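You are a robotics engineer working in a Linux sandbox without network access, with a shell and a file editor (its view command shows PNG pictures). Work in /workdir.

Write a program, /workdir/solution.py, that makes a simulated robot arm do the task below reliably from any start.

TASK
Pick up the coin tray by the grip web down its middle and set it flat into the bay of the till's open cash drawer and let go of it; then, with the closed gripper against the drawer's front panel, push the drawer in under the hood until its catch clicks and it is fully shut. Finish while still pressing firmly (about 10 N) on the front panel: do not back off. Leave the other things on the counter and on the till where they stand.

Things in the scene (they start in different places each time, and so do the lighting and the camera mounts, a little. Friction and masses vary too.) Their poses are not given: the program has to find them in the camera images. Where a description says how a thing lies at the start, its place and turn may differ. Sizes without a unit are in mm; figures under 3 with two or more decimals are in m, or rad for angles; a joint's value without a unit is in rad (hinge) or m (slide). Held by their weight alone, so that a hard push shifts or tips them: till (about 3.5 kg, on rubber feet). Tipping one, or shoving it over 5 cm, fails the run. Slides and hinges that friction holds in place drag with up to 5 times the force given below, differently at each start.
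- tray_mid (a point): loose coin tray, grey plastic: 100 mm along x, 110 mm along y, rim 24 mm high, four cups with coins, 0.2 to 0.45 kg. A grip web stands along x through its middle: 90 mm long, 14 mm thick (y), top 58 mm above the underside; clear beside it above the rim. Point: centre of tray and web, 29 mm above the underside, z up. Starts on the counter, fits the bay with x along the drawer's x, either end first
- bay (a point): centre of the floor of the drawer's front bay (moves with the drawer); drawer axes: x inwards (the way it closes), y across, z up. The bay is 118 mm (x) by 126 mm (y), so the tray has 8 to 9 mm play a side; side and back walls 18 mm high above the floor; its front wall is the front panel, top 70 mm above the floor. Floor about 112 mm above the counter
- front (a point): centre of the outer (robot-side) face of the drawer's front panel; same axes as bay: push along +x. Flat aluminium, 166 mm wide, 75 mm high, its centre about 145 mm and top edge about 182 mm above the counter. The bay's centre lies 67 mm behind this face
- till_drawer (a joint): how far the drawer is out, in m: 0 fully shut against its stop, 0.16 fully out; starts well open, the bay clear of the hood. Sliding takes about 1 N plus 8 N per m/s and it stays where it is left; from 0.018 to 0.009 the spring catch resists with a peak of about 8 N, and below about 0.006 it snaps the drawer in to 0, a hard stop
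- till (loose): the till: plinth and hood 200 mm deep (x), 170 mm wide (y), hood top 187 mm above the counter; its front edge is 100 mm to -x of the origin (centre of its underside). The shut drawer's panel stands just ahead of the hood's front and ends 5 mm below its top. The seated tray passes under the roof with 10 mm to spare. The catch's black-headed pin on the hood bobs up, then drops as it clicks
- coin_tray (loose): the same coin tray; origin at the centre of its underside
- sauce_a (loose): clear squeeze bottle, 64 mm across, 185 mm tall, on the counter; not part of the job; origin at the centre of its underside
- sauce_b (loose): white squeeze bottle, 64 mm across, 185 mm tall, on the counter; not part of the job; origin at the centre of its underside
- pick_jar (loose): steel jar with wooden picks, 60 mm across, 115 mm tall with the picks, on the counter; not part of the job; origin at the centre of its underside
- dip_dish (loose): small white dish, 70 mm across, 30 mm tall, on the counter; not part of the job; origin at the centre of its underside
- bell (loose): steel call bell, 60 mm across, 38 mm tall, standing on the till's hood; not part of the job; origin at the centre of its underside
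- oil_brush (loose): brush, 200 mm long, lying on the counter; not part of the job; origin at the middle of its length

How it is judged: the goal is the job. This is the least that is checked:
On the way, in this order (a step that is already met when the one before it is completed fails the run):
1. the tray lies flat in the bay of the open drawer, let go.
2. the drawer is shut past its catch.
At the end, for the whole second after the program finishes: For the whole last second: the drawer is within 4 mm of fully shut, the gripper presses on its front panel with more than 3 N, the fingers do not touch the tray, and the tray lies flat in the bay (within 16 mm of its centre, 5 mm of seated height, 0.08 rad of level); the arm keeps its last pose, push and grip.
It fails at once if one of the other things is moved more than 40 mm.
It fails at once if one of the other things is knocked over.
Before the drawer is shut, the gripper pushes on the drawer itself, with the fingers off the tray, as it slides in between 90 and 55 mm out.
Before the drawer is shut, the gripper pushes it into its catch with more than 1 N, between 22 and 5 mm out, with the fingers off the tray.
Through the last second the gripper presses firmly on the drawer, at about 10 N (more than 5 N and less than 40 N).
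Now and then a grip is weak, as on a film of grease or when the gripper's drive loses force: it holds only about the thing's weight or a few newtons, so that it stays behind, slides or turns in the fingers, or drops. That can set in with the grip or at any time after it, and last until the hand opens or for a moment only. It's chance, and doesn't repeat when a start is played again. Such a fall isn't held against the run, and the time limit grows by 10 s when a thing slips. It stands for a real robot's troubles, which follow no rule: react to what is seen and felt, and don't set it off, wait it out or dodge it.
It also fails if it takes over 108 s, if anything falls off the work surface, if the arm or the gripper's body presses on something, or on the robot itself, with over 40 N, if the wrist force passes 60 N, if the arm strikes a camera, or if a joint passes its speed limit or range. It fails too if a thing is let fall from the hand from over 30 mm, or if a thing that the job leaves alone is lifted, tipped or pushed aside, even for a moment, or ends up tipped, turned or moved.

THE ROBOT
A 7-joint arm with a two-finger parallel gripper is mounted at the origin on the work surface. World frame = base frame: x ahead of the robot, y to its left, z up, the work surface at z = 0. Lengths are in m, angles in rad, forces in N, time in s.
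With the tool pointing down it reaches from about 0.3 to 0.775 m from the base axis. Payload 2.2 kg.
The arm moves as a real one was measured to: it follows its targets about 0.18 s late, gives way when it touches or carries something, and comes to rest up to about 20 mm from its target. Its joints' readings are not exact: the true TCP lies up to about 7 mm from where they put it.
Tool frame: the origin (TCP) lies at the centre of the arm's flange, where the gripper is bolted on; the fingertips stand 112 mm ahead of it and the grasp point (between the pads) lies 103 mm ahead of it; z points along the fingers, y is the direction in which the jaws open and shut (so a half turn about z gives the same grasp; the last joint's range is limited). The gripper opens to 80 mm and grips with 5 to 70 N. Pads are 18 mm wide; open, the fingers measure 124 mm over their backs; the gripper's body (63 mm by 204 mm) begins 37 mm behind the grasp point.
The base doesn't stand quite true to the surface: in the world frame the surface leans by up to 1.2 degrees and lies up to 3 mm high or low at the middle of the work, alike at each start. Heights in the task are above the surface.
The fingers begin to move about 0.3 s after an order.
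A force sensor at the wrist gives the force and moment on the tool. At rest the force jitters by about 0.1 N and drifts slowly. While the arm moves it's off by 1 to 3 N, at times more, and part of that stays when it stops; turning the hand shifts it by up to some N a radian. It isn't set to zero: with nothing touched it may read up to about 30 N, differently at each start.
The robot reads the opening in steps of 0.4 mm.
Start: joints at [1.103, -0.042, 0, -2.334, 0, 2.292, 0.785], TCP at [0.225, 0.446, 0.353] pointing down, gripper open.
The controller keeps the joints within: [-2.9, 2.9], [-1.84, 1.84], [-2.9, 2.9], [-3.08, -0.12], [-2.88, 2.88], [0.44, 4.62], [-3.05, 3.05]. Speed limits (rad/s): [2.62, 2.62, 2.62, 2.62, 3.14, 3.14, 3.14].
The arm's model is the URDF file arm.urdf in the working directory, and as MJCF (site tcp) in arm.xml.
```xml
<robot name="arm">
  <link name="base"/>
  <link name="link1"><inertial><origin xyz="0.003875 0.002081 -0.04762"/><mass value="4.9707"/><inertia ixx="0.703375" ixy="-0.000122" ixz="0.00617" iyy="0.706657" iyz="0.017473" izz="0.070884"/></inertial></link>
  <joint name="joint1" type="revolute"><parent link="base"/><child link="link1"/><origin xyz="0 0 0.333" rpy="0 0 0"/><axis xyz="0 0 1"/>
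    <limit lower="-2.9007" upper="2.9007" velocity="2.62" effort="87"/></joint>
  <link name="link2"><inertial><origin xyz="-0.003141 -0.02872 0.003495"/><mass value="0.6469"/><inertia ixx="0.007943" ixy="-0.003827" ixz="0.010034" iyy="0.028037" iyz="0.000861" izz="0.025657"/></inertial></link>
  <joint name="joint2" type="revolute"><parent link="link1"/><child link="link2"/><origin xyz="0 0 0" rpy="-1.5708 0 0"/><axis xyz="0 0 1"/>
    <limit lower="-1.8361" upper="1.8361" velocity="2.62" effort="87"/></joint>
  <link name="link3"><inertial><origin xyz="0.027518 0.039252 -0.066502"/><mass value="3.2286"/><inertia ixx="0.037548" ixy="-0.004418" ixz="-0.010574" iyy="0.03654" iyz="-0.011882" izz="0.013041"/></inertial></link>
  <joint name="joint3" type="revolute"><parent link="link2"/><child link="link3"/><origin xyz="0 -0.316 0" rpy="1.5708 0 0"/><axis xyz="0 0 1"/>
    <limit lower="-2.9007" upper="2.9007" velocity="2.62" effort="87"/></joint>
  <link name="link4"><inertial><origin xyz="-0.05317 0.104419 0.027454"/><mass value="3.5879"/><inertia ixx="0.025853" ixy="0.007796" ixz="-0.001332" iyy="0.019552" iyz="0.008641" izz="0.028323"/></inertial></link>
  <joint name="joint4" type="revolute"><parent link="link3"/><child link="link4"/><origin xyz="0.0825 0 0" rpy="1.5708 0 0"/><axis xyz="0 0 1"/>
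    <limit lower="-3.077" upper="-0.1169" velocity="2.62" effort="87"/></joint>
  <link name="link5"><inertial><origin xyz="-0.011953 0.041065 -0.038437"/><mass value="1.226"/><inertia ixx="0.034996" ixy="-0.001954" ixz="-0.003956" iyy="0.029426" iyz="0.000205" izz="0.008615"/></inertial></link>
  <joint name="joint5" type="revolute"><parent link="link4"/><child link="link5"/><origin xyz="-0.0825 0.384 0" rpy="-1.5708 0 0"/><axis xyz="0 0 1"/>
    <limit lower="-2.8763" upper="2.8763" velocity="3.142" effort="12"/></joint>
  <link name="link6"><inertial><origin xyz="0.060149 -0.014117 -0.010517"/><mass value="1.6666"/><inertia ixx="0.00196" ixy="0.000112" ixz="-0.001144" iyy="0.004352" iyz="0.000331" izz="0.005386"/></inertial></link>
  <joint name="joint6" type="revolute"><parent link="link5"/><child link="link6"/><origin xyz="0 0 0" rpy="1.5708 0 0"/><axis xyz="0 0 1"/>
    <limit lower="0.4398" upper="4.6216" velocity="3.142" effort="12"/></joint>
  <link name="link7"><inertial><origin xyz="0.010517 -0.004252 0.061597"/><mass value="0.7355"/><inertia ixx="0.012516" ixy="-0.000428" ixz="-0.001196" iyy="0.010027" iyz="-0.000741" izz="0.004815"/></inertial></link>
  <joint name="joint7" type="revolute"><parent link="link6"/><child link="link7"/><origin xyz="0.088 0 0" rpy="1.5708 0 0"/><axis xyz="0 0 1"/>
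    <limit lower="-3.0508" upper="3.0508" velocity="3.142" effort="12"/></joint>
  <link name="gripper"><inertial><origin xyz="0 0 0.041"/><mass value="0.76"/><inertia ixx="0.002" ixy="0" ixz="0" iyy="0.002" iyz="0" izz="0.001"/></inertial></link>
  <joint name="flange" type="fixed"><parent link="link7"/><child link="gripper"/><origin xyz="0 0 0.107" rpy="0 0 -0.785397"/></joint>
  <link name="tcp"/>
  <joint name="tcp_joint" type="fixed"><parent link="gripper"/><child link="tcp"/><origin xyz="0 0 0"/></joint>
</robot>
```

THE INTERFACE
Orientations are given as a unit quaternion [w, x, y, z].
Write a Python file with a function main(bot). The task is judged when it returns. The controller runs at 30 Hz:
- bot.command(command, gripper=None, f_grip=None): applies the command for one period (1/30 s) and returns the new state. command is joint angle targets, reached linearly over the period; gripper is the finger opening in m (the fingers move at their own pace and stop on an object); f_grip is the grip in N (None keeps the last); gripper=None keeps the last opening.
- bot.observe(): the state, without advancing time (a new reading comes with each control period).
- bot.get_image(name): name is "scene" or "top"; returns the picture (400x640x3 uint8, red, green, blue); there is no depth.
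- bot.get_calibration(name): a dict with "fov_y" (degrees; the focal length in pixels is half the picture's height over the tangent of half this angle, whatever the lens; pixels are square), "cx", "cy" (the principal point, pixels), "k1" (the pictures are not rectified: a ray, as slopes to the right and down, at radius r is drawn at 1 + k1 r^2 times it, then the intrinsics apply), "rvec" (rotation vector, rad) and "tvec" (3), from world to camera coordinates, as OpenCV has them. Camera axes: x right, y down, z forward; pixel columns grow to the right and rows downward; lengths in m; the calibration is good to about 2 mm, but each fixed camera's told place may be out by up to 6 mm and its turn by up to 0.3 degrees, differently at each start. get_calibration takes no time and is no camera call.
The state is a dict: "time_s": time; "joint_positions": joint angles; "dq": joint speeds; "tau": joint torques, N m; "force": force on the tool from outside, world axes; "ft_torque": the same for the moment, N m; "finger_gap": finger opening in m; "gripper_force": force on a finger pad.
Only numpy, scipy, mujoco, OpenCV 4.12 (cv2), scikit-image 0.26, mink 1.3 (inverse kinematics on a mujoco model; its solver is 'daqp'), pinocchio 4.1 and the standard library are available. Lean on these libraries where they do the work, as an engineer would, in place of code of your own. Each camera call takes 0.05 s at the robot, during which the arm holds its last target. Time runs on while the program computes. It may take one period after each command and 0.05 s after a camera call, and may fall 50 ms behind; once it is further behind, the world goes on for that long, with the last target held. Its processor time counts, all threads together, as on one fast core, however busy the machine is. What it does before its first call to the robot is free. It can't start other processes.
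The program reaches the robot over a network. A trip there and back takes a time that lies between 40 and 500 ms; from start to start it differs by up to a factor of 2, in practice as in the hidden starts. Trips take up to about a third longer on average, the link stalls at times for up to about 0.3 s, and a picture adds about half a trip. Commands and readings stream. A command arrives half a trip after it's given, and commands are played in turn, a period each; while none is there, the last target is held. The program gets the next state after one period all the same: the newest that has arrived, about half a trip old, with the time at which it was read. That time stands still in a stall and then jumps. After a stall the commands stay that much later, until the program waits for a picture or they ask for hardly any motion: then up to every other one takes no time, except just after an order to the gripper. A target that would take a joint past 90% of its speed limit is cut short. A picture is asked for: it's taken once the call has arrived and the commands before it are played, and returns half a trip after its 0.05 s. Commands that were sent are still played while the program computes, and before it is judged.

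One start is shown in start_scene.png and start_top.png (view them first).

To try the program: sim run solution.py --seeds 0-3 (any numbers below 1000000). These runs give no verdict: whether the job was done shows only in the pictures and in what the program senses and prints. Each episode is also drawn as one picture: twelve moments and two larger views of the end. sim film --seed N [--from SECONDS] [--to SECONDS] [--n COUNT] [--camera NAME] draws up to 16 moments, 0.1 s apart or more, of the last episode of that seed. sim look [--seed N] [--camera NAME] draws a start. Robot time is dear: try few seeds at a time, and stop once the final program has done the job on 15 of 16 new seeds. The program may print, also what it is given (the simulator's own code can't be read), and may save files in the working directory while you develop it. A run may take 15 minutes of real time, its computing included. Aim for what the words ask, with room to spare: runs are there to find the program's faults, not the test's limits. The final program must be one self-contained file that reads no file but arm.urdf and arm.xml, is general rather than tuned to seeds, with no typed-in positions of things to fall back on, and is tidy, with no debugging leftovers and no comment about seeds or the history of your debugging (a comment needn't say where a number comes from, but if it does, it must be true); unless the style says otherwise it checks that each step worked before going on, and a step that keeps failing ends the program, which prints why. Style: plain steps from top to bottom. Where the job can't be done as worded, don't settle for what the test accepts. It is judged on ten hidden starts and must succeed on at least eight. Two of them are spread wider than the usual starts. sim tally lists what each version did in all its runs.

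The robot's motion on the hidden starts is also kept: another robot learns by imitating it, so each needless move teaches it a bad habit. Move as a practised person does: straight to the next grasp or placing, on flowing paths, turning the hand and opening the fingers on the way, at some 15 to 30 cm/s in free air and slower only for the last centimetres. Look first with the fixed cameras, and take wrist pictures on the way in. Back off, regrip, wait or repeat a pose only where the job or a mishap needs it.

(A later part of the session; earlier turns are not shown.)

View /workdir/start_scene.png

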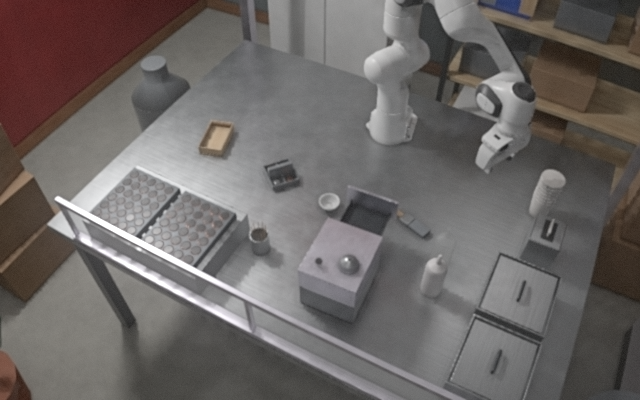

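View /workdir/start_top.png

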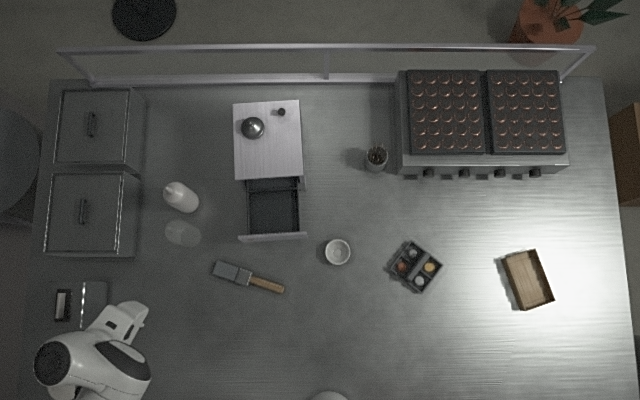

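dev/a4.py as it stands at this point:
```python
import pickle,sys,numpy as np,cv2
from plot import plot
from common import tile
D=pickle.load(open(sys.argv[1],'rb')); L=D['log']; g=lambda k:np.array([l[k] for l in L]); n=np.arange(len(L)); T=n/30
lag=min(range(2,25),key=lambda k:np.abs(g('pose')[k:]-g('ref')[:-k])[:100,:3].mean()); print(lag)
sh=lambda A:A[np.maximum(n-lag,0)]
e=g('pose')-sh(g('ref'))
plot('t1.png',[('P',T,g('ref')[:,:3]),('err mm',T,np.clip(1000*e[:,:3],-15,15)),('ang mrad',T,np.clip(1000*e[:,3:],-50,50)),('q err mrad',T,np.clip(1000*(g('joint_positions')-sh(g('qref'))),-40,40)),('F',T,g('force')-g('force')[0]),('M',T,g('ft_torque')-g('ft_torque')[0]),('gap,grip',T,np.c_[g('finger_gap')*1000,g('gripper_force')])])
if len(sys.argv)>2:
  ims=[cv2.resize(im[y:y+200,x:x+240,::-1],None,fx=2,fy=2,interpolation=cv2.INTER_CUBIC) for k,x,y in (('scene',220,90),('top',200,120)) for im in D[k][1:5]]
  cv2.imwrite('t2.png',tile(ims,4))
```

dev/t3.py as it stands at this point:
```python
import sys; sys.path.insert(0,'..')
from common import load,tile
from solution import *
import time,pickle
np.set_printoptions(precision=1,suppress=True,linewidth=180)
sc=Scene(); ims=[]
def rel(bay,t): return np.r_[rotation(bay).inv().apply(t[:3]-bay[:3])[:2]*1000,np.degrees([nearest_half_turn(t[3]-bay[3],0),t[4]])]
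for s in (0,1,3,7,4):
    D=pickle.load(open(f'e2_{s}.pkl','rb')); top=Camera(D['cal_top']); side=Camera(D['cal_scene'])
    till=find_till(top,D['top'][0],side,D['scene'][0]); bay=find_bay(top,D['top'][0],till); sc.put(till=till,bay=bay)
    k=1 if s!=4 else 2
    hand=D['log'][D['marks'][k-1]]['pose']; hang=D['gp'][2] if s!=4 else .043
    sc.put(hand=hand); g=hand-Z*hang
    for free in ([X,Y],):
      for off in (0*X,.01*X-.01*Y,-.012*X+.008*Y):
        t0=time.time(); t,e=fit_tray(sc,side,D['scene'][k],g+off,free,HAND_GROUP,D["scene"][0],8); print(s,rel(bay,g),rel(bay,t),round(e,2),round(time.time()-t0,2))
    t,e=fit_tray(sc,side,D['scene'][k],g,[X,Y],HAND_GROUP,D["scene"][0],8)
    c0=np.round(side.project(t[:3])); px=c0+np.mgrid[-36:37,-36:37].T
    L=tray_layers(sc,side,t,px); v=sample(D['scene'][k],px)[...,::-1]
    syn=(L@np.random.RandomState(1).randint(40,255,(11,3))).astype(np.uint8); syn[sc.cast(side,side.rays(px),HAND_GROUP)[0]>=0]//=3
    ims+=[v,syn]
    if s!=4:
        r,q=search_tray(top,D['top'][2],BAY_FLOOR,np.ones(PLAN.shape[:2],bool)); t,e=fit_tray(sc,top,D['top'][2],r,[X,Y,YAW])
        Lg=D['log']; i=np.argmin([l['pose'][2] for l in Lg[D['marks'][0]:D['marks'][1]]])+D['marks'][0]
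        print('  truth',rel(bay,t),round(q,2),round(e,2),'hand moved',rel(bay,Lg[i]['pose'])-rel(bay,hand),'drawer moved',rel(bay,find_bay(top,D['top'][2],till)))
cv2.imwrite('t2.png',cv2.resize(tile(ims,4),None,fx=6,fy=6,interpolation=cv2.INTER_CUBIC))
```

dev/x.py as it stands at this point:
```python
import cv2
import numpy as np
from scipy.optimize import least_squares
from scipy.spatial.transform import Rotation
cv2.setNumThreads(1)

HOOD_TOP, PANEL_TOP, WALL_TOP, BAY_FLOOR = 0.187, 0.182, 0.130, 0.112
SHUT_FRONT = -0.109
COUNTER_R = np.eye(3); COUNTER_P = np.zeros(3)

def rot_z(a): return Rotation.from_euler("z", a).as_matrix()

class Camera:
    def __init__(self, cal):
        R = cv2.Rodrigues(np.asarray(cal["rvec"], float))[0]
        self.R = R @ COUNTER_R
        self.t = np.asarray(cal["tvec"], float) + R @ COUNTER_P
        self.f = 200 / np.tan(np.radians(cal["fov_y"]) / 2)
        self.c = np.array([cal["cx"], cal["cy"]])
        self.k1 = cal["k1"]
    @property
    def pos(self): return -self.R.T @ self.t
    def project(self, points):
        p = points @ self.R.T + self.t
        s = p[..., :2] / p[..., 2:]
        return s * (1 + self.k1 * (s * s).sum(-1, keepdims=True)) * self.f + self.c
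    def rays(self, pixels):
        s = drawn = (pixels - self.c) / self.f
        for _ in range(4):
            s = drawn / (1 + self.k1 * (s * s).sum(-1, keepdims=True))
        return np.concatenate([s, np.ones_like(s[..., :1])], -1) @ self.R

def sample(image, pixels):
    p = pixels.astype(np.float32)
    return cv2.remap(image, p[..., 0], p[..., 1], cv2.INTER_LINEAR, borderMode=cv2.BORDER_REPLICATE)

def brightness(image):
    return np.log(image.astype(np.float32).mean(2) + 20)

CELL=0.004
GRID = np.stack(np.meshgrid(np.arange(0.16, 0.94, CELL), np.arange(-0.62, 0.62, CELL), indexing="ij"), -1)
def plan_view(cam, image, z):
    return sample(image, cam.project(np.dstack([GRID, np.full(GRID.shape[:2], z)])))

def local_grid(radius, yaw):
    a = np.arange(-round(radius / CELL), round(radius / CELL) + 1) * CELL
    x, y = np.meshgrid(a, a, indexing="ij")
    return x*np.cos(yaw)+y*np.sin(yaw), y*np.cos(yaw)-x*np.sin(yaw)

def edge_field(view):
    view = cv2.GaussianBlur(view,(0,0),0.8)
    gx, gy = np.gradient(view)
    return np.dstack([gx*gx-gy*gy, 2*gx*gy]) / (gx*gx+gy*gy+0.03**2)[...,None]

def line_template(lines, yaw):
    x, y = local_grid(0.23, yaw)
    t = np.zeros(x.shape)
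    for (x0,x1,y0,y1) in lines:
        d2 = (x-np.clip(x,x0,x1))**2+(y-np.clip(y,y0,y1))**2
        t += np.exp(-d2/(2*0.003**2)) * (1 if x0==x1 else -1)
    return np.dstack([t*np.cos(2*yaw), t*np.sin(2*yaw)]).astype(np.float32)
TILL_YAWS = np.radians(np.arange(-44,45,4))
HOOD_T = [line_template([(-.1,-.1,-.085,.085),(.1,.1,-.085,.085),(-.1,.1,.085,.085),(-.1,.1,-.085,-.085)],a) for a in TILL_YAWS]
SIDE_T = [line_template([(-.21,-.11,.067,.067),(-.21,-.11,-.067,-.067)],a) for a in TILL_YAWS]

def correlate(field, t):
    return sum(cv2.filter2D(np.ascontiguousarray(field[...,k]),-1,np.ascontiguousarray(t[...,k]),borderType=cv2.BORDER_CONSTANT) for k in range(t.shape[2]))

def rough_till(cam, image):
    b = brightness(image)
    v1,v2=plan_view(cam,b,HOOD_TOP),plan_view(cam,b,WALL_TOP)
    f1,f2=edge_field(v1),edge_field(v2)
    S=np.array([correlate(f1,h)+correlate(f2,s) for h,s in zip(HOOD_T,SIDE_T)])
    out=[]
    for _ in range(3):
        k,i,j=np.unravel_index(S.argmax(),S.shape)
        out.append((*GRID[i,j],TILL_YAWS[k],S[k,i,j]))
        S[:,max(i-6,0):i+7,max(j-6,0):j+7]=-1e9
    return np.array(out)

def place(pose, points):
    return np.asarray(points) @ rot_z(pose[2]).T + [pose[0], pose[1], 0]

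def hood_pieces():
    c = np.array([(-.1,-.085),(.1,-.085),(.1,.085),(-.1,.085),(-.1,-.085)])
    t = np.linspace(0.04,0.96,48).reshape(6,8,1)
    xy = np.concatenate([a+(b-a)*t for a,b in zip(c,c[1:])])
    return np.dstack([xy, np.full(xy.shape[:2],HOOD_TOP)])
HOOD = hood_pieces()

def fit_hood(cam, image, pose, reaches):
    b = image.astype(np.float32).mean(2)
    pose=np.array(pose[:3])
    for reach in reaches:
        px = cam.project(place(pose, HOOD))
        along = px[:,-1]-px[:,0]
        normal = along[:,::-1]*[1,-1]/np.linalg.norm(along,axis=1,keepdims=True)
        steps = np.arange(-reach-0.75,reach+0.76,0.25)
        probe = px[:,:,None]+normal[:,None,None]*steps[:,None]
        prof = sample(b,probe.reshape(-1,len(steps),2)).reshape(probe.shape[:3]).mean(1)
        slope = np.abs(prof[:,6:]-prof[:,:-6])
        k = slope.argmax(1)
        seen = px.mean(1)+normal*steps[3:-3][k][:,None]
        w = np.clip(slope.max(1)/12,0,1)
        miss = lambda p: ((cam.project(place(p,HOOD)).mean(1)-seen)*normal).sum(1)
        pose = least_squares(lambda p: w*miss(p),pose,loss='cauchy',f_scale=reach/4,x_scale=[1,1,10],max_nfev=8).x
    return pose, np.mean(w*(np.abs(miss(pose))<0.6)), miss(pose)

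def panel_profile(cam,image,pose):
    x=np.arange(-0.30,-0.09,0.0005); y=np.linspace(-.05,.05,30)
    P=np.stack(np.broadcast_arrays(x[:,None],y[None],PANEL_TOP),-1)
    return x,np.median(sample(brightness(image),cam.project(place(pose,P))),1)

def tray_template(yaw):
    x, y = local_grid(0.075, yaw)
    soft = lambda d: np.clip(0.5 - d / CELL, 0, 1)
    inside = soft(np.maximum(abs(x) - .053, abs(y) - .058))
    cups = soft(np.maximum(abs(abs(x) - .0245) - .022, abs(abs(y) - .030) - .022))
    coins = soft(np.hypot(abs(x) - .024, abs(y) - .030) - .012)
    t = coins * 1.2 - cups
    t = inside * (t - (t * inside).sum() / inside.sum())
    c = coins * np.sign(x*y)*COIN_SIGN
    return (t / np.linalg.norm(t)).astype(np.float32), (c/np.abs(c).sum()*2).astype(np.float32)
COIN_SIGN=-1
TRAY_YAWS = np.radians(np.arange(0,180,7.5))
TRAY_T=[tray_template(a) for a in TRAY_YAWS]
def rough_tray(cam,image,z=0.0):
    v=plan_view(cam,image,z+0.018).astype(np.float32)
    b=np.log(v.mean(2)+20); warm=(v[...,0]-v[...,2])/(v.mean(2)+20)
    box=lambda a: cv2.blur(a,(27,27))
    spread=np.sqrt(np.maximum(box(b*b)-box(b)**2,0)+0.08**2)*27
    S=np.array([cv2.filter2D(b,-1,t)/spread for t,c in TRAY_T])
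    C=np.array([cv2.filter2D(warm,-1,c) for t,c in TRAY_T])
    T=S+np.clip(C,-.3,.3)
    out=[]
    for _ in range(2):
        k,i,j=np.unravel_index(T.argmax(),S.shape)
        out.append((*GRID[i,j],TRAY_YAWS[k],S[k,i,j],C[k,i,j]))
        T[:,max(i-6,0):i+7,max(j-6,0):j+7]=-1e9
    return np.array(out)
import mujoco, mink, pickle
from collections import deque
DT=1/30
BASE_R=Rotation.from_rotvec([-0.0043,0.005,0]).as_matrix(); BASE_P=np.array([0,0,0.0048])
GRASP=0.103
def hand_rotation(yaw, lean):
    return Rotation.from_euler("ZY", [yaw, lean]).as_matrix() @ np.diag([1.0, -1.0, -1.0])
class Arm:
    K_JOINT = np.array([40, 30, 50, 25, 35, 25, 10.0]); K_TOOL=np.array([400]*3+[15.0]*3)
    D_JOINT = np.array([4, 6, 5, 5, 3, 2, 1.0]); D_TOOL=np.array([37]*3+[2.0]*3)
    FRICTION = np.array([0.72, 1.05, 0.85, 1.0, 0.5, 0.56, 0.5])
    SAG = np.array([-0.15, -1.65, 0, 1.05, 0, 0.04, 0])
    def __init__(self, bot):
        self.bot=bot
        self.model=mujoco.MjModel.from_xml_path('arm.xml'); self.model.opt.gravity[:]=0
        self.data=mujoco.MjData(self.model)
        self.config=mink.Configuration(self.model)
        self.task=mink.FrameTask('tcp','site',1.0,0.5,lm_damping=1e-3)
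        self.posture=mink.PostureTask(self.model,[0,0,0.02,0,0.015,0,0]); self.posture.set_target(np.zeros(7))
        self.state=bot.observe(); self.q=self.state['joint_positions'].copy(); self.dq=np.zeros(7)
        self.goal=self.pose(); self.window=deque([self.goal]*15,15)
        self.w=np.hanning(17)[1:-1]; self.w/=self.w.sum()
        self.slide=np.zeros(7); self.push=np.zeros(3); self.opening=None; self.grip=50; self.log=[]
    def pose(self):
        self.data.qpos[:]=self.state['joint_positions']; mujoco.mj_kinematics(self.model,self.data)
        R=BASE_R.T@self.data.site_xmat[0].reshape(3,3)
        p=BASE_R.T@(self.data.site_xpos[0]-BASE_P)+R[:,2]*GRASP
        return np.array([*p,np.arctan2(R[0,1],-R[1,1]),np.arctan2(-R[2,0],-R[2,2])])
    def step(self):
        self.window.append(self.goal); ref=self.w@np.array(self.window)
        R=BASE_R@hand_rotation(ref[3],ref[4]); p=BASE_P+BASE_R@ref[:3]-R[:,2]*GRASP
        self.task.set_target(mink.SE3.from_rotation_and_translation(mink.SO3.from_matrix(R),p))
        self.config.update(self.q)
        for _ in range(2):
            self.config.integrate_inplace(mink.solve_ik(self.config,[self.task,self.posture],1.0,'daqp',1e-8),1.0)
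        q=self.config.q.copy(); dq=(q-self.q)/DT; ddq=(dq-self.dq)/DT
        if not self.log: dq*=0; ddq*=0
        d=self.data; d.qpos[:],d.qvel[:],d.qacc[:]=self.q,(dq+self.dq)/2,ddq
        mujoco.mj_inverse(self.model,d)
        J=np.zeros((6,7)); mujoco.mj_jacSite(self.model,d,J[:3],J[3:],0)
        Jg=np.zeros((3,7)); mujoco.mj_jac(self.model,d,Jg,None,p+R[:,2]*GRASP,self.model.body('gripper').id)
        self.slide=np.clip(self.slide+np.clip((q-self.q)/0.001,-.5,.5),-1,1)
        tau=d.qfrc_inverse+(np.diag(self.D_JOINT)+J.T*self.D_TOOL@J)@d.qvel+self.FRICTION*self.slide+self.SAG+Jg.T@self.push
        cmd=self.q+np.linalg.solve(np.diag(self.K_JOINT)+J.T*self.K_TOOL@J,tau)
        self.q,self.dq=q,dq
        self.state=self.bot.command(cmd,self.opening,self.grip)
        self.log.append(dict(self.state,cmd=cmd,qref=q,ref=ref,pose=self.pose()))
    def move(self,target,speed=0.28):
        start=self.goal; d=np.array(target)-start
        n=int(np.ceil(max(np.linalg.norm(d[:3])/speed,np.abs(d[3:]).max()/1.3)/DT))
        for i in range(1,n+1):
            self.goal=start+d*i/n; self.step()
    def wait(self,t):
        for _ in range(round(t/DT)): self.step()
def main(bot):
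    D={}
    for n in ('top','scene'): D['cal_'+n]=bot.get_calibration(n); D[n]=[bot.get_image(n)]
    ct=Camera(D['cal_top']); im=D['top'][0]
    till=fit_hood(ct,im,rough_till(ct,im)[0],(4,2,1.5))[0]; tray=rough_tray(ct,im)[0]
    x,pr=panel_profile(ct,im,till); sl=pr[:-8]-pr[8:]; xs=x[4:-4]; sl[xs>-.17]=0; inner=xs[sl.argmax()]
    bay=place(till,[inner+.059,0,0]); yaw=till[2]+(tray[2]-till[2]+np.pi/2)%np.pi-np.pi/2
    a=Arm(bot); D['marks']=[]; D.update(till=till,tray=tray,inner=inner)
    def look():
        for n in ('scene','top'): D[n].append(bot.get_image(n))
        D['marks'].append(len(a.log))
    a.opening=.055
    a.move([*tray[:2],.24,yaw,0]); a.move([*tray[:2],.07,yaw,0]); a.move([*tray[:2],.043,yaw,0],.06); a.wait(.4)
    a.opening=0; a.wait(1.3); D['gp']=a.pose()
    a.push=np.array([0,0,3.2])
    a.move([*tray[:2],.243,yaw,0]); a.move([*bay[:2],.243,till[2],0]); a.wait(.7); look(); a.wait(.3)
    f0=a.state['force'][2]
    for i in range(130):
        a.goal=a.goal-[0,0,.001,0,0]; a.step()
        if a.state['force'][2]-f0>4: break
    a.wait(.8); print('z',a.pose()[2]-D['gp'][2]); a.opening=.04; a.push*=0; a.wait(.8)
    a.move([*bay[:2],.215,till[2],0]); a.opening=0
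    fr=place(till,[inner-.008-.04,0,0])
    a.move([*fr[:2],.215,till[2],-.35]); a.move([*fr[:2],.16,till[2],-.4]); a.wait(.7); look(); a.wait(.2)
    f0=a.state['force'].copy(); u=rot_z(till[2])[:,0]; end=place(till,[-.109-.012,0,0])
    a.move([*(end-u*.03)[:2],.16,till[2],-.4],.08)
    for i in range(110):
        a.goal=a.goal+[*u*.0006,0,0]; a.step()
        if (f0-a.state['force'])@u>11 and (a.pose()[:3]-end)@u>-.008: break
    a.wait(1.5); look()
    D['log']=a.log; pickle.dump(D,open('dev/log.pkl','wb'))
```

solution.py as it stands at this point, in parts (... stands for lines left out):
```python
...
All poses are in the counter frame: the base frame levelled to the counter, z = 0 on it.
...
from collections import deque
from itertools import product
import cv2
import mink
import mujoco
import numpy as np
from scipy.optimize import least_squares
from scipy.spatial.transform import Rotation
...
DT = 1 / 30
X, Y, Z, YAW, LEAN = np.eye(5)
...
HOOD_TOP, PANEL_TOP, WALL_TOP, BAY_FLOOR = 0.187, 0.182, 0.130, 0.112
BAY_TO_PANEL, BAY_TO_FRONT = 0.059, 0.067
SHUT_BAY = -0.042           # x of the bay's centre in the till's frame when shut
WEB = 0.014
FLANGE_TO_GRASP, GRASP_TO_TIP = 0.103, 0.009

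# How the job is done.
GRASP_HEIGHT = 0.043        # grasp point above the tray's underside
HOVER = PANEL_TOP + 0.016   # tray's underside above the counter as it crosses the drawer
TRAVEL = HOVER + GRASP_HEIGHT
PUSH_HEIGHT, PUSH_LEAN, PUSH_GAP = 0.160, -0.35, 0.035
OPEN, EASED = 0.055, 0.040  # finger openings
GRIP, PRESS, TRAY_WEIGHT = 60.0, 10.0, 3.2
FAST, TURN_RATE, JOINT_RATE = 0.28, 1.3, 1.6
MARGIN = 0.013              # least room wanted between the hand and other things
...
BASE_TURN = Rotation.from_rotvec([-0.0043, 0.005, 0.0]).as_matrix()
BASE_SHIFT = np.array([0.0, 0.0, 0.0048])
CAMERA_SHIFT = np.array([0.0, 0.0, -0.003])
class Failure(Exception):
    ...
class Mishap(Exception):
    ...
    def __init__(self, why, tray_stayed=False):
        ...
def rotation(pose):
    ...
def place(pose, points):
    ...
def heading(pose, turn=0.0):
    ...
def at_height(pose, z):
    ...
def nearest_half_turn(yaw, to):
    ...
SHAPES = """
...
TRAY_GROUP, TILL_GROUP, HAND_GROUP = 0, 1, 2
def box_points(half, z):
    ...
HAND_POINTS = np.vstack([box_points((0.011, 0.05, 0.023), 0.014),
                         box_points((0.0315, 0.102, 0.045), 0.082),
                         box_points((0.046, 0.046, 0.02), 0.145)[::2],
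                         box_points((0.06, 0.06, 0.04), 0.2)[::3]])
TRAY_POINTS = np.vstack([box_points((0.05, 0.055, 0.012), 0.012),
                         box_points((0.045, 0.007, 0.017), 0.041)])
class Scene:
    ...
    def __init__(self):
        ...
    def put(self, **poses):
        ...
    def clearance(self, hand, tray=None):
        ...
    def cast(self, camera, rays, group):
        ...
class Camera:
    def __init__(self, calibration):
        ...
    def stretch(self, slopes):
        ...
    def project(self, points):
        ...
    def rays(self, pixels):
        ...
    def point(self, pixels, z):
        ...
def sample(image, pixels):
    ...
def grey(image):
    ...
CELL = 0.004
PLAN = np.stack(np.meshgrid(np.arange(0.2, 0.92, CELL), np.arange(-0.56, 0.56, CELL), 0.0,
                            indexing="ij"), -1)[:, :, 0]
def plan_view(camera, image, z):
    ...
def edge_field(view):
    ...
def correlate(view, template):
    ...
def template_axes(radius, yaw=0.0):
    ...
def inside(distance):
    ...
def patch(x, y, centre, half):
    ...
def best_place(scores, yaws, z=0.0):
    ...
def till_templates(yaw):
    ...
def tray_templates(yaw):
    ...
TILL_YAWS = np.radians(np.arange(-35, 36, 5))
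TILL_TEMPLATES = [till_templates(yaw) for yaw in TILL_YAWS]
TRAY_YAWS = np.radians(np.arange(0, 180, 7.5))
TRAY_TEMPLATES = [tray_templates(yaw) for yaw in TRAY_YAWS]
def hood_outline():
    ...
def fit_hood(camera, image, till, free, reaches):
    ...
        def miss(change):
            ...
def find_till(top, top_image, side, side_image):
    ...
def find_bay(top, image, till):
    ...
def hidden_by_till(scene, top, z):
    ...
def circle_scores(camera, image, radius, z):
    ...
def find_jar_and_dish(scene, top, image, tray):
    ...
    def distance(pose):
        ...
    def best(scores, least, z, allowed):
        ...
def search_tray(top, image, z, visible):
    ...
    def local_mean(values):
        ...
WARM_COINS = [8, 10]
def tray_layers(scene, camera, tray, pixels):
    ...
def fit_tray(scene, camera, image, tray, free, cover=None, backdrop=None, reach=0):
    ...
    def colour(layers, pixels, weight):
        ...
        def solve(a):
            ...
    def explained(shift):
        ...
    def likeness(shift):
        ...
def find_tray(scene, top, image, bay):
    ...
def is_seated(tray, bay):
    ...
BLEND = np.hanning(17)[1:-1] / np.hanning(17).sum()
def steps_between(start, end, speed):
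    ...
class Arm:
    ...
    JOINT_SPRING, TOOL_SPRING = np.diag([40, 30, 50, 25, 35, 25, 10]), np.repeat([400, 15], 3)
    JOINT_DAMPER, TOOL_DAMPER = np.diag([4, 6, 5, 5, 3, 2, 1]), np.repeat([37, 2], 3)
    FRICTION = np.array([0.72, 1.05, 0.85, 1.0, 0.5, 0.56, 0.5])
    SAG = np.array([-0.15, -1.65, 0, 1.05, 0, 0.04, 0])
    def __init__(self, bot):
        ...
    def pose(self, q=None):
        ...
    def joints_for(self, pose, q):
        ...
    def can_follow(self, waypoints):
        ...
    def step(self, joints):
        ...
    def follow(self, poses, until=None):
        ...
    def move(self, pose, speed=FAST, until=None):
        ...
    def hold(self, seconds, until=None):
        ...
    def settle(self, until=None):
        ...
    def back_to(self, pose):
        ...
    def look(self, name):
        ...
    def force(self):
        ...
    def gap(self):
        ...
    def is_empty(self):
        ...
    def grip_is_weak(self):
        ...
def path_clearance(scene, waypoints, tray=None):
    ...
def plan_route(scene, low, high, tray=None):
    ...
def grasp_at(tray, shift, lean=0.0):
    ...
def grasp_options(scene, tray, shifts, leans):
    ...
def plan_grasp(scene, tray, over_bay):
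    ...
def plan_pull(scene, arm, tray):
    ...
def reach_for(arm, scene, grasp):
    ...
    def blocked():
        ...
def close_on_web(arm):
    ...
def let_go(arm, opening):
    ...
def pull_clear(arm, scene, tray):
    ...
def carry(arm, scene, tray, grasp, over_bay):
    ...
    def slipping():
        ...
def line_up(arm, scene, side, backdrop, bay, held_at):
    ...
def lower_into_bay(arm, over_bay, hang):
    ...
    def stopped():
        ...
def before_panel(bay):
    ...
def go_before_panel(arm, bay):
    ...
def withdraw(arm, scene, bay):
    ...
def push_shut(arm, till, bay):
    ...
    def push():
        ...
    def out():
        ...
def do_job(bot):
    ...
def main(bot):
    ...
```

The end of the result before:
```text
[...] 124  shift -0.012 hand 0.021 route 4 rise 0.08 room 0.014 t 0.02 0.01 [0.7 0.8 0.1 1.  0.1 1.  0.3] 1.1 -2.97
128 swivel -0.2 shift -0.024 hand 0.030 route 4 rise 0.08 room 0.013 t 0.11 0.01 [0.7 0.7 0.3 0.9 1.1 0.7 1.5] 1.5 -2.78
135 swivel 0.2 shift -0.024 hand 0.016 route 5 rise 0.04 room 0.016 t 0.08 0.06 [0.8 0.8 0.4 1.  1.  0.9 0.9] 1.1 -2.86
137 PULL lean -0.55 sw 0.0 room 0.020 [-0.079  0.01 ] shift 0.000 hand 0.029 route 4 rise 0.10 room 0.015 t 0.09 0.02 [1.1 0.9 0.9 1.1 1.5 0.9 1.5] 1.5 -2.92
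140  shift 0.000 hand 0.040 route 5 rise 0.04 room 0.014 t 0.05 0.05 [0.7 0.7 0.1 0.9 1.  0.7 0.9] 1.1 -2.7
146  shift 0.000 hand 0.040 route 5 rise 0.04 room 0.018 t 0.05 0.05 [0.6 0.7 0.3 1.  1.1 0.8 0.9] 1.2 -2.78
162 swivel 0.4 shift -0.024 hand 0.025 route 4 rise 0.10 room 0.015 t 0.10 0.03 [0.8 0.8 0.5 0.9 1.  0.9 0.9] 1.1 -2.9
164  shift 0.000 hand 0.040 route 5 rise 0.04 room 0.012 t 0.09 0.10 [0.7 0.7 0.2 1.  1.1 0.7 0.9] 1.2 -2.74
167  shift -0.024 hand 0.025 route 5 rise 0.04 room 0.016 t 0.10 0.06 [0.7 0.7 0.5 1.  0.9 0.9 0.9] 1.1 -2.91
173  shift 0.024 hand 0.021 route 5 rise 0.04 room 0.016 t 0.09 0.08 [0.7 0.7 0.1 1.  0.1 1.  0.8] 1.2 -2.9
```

```bash
cd /workdir; sed -i 's/^HOVER = PANEL_TOP + 0.016  /HOVER = HOOD_TOP + 0.017   /' solution.py; OMP_NUM_THREADS=1 python dev/t5.py | cut -c1-110
cat > dev/wrap.py <<'E'

import pickle
_main=main; D=dict(log=[],img=[],ev=[])
def _rel(bay,t): return np.r_[rotation(bay).inv().apply(t[:3]-bay[:3])*1000,np.degrees(nearest_half_turn(t[3]-bay[3],0))].round(1).tolist()
_step=Arm.step
def step(self,j):
    _step(self,j); D['log'].append(dict(self.state,qref=self.q,ref=self.pose(self.q),pose=self.pose(),joint_positions=self.state['joint_positions']))
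Arm.step=step
_look=Arm.look
def look(self,n):
    im=_look(self,n); D['img'].append((n,len(D['log']),im,self.pose())); return im
Arm.look=look
_fit=fit_tray
def fit_tray(scene,camera,image,tray,free,cover=None,backdrop=None,reach=0):
    r=_fit(scene,camera,image,tray,free,cover,backdrop,reach)
    if reach: print('hover: expected',_rel(D['bay'],tray),'seen',_rel(D['bay'],r[0]),round(r[1],2))
    else: print('tray',_rel(D['bay'],r[0]),round(r[1],2))
    return r
_fb=find_bay
def find_bay(*a):
    b=_fb(*a)
    if 'bay' in D: print('drawer moved',_rel(D['bay'],b)[0])
    D['bay']=b; return b
_ft=fit_hood
def fit_hood(c,i,t,f,r):
    o=_ft(c,i,t,f,r)
    if len(f)==2: print('cams differ',((o[0]-t)[:2]*1000).round(1),round(o[1],2))
    return o
def main(bot):
    for n in ('top','scene'): D['cal_'+n]=bot.get_calibration(n)
    try: _main(bot)
    finally: pickle.dump(D,open('dev/log.pkl','wb'))
E
cat > dev/go.sh <<'E'
cd /workdir; cat solution.py dev/wrap.py $EXTRA > dev/x.py
for s in "$@"; do sim run dev/x.py --seeds $s | grep -v -e '^1 run' -e 'printed:' | sed 's/(forces smoothed.*limit)//'; cp dev/log.pkl dev/r_$s.pkl; done
E
bash dev/go.sh 1 3 4; cd dev; python a4.py r_1.pkl
```

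View /workdir/dev/t1.png

```text
0  shift 0.000 hand 0.040 route 4 rise 0.08 room 0.017 t 0.01 0.01 [0.7 0.7 0.3 0.8 1.1 0.6 1. ] 1.2 -2.8
1  shift 0.000 hand 0.040 route 4 rise 0.12 room 0.022 t 0.02 0.02 [0.7 0.8 0.1 1.1 0.1 0.9 1.3] 1.4 -2.77
2  shift 0.000 hand 0.040 route 4 rise 0.08 room 0.020 t 0.01 0.01 [0.7 0.7 0.3 1.  1.1 0.8 1.5] 1.5 -2.82
3  shift 0.000 hand 0.040 route 4 rise 0.12 room 0.022 t 0.01 0.01 [0.8 0.8 0.4 1.1 0.7 0.9 1.4] 1.5 -2.88
4  shift 0.000 hand 0.040 route 4 rise 0.08 room 0.022 t 0.01 0.01 [0.7 0.8 0.3 0.9 1.1 0.7 0.9] 1.1 -2.79
5  shift 0.000 hand 0.040 route 4 rise 0.08 room 0.017 t 0.01 0.01 [0.7 0.7 0.2 0.8 1.1 0.6 1. ] 1.2 -2.77
10  shift 0.012 hand 0.019 route 5 rise 0.04 room 0.017 t 0.06 0.05 [0.7 0.7 0.5 1.  1.  0.8 0.8] 1.1 -2.89
103 PULL lean -1.0 sw -0.4 room 0.020 [-0.08  -0.075] shift 0.000 hand 0.027 route 4 rise 0.10 room 0.018 t 0.
121 swivel 0.2 shift -0.024 hand 0.022 route 5 rise 0.04 room 0.015 t 0.07 0.06 [0.8 0.8 0.3 1.  0.1 1.  1.5] 
124  shift -0.012 hand 0.021 route 4 rise 0.08 room 0.014 t 0.02 0.01 [0.7 0.8 0.1 1.  0.1 1.  0.3] 1.1 -2.97
128 swivel -0.2 shift -0.024 hand 0.030 route 4 rise 0.08 room 0.018 t 0.02 0.01 [0.7 0.7 0.3 0.9 1.1 0.7 1.5]
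135 swivel 0.2 shift -0.024 hand 0.016 route 5 rise 0.04 room 0.014 t 0.07 0.05 [0.8 0.9 0.4 1.  1.  0.9 0.9] 
137 PULL lean -0.55 sw 0.0 room 0.020 [-0.079  0.01 ] shift 0.000 hand 0.029 route 4 rise 0.10 room 0.021 t 0.
162 swivel 0.4 shift -0.024 hand 0.025 route 4 rise 0.10 room 0.021 t 0.04 0.03 [0.8 0.8 0.5 0.9 1.  0.9 0.9] 
167  shift -0.024 hand 0.025 route 4 rise 0.16 room 0.013 t 0.04 0.02 [0.7 0.7 0.5 1.  0.9 0.9 1.1] 1.3 -2.91
173  shift 0.024 hand 0.021 route 5 rise 0.04 room 0.018 t 0.10 0.08 [0.7 0.7 0.1 1.  0.1 1.  0.8] 1.2 -2.9
seed 1: ran (19.71 s, 0.78 s of it while the program computed)
  peaks : {'wrist_N': 12.38, 'joint_speed': 0.42}
    cams differ [13.3 -2.6] 1.0
    tray [-78.4, -270.3, 0.0, 79.2] 0.68
    hover: expected [0.9, 1.9, 203.4, 0.0] seen [-11.3, 10.6, 203.4, 0.0] 0.41
    drawer moved 0.0
    tray [1.4, -2.5, 112.0, -0.3] 0.43
    The drawer is shut; pressing on it with 9.4 N.
seed 1 drawn, picture: /workdir/pics/film_22_1.png
seed 3: ran (18.12 s, 0.82 s of it while the program computed)
  peaks : {'wrist_N': 11.9, 'joint_speed': 0.46}
    cams differ [2.1 1.3] 0.99
    tray [-141.9, -276.0, 0.0, 54.6] 0.53
    hover: expected [0.8, 1.1, 205.4, -0.1] seen [1.8, 3.1, 205.4, -0.1] 0.5
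    drawer moved 0.5
    tray [0.4, -2.9, 112.0, -0.4] 0.61
    The drawer is shut; pressing on it with 9.5 N.
seed 3 drawn, picture: /workdir/pics/film_23_3.png
seed 4: ran (20.11 s, 0.6 s of it while the program computed)
  peaks : {'wrist_N': 6.51, 'joint_speed': 0.29}
    cams differ [-3.9 -1.8] 0.75
    tray [-35.2, -287.2, 0.0, -74.6] 0.58
    hover: expected [0.4, 1.3, 204.8, 0.2] seen [-11.1, 1.7, 204.8, 0.2] 0.58
    The tray caught 18 mm above the bay's floor.
    The tray caught 18 mm above the bay's floor.
    The tray caught 18 mm above the bay's floor.
    The tray caught 18 mm above the bay's floor.
    Stopped: the tray keeps catching on the edge of the bay.
seed 4 drawn, picture: /workdir/pics/film_24_4.png
10
```

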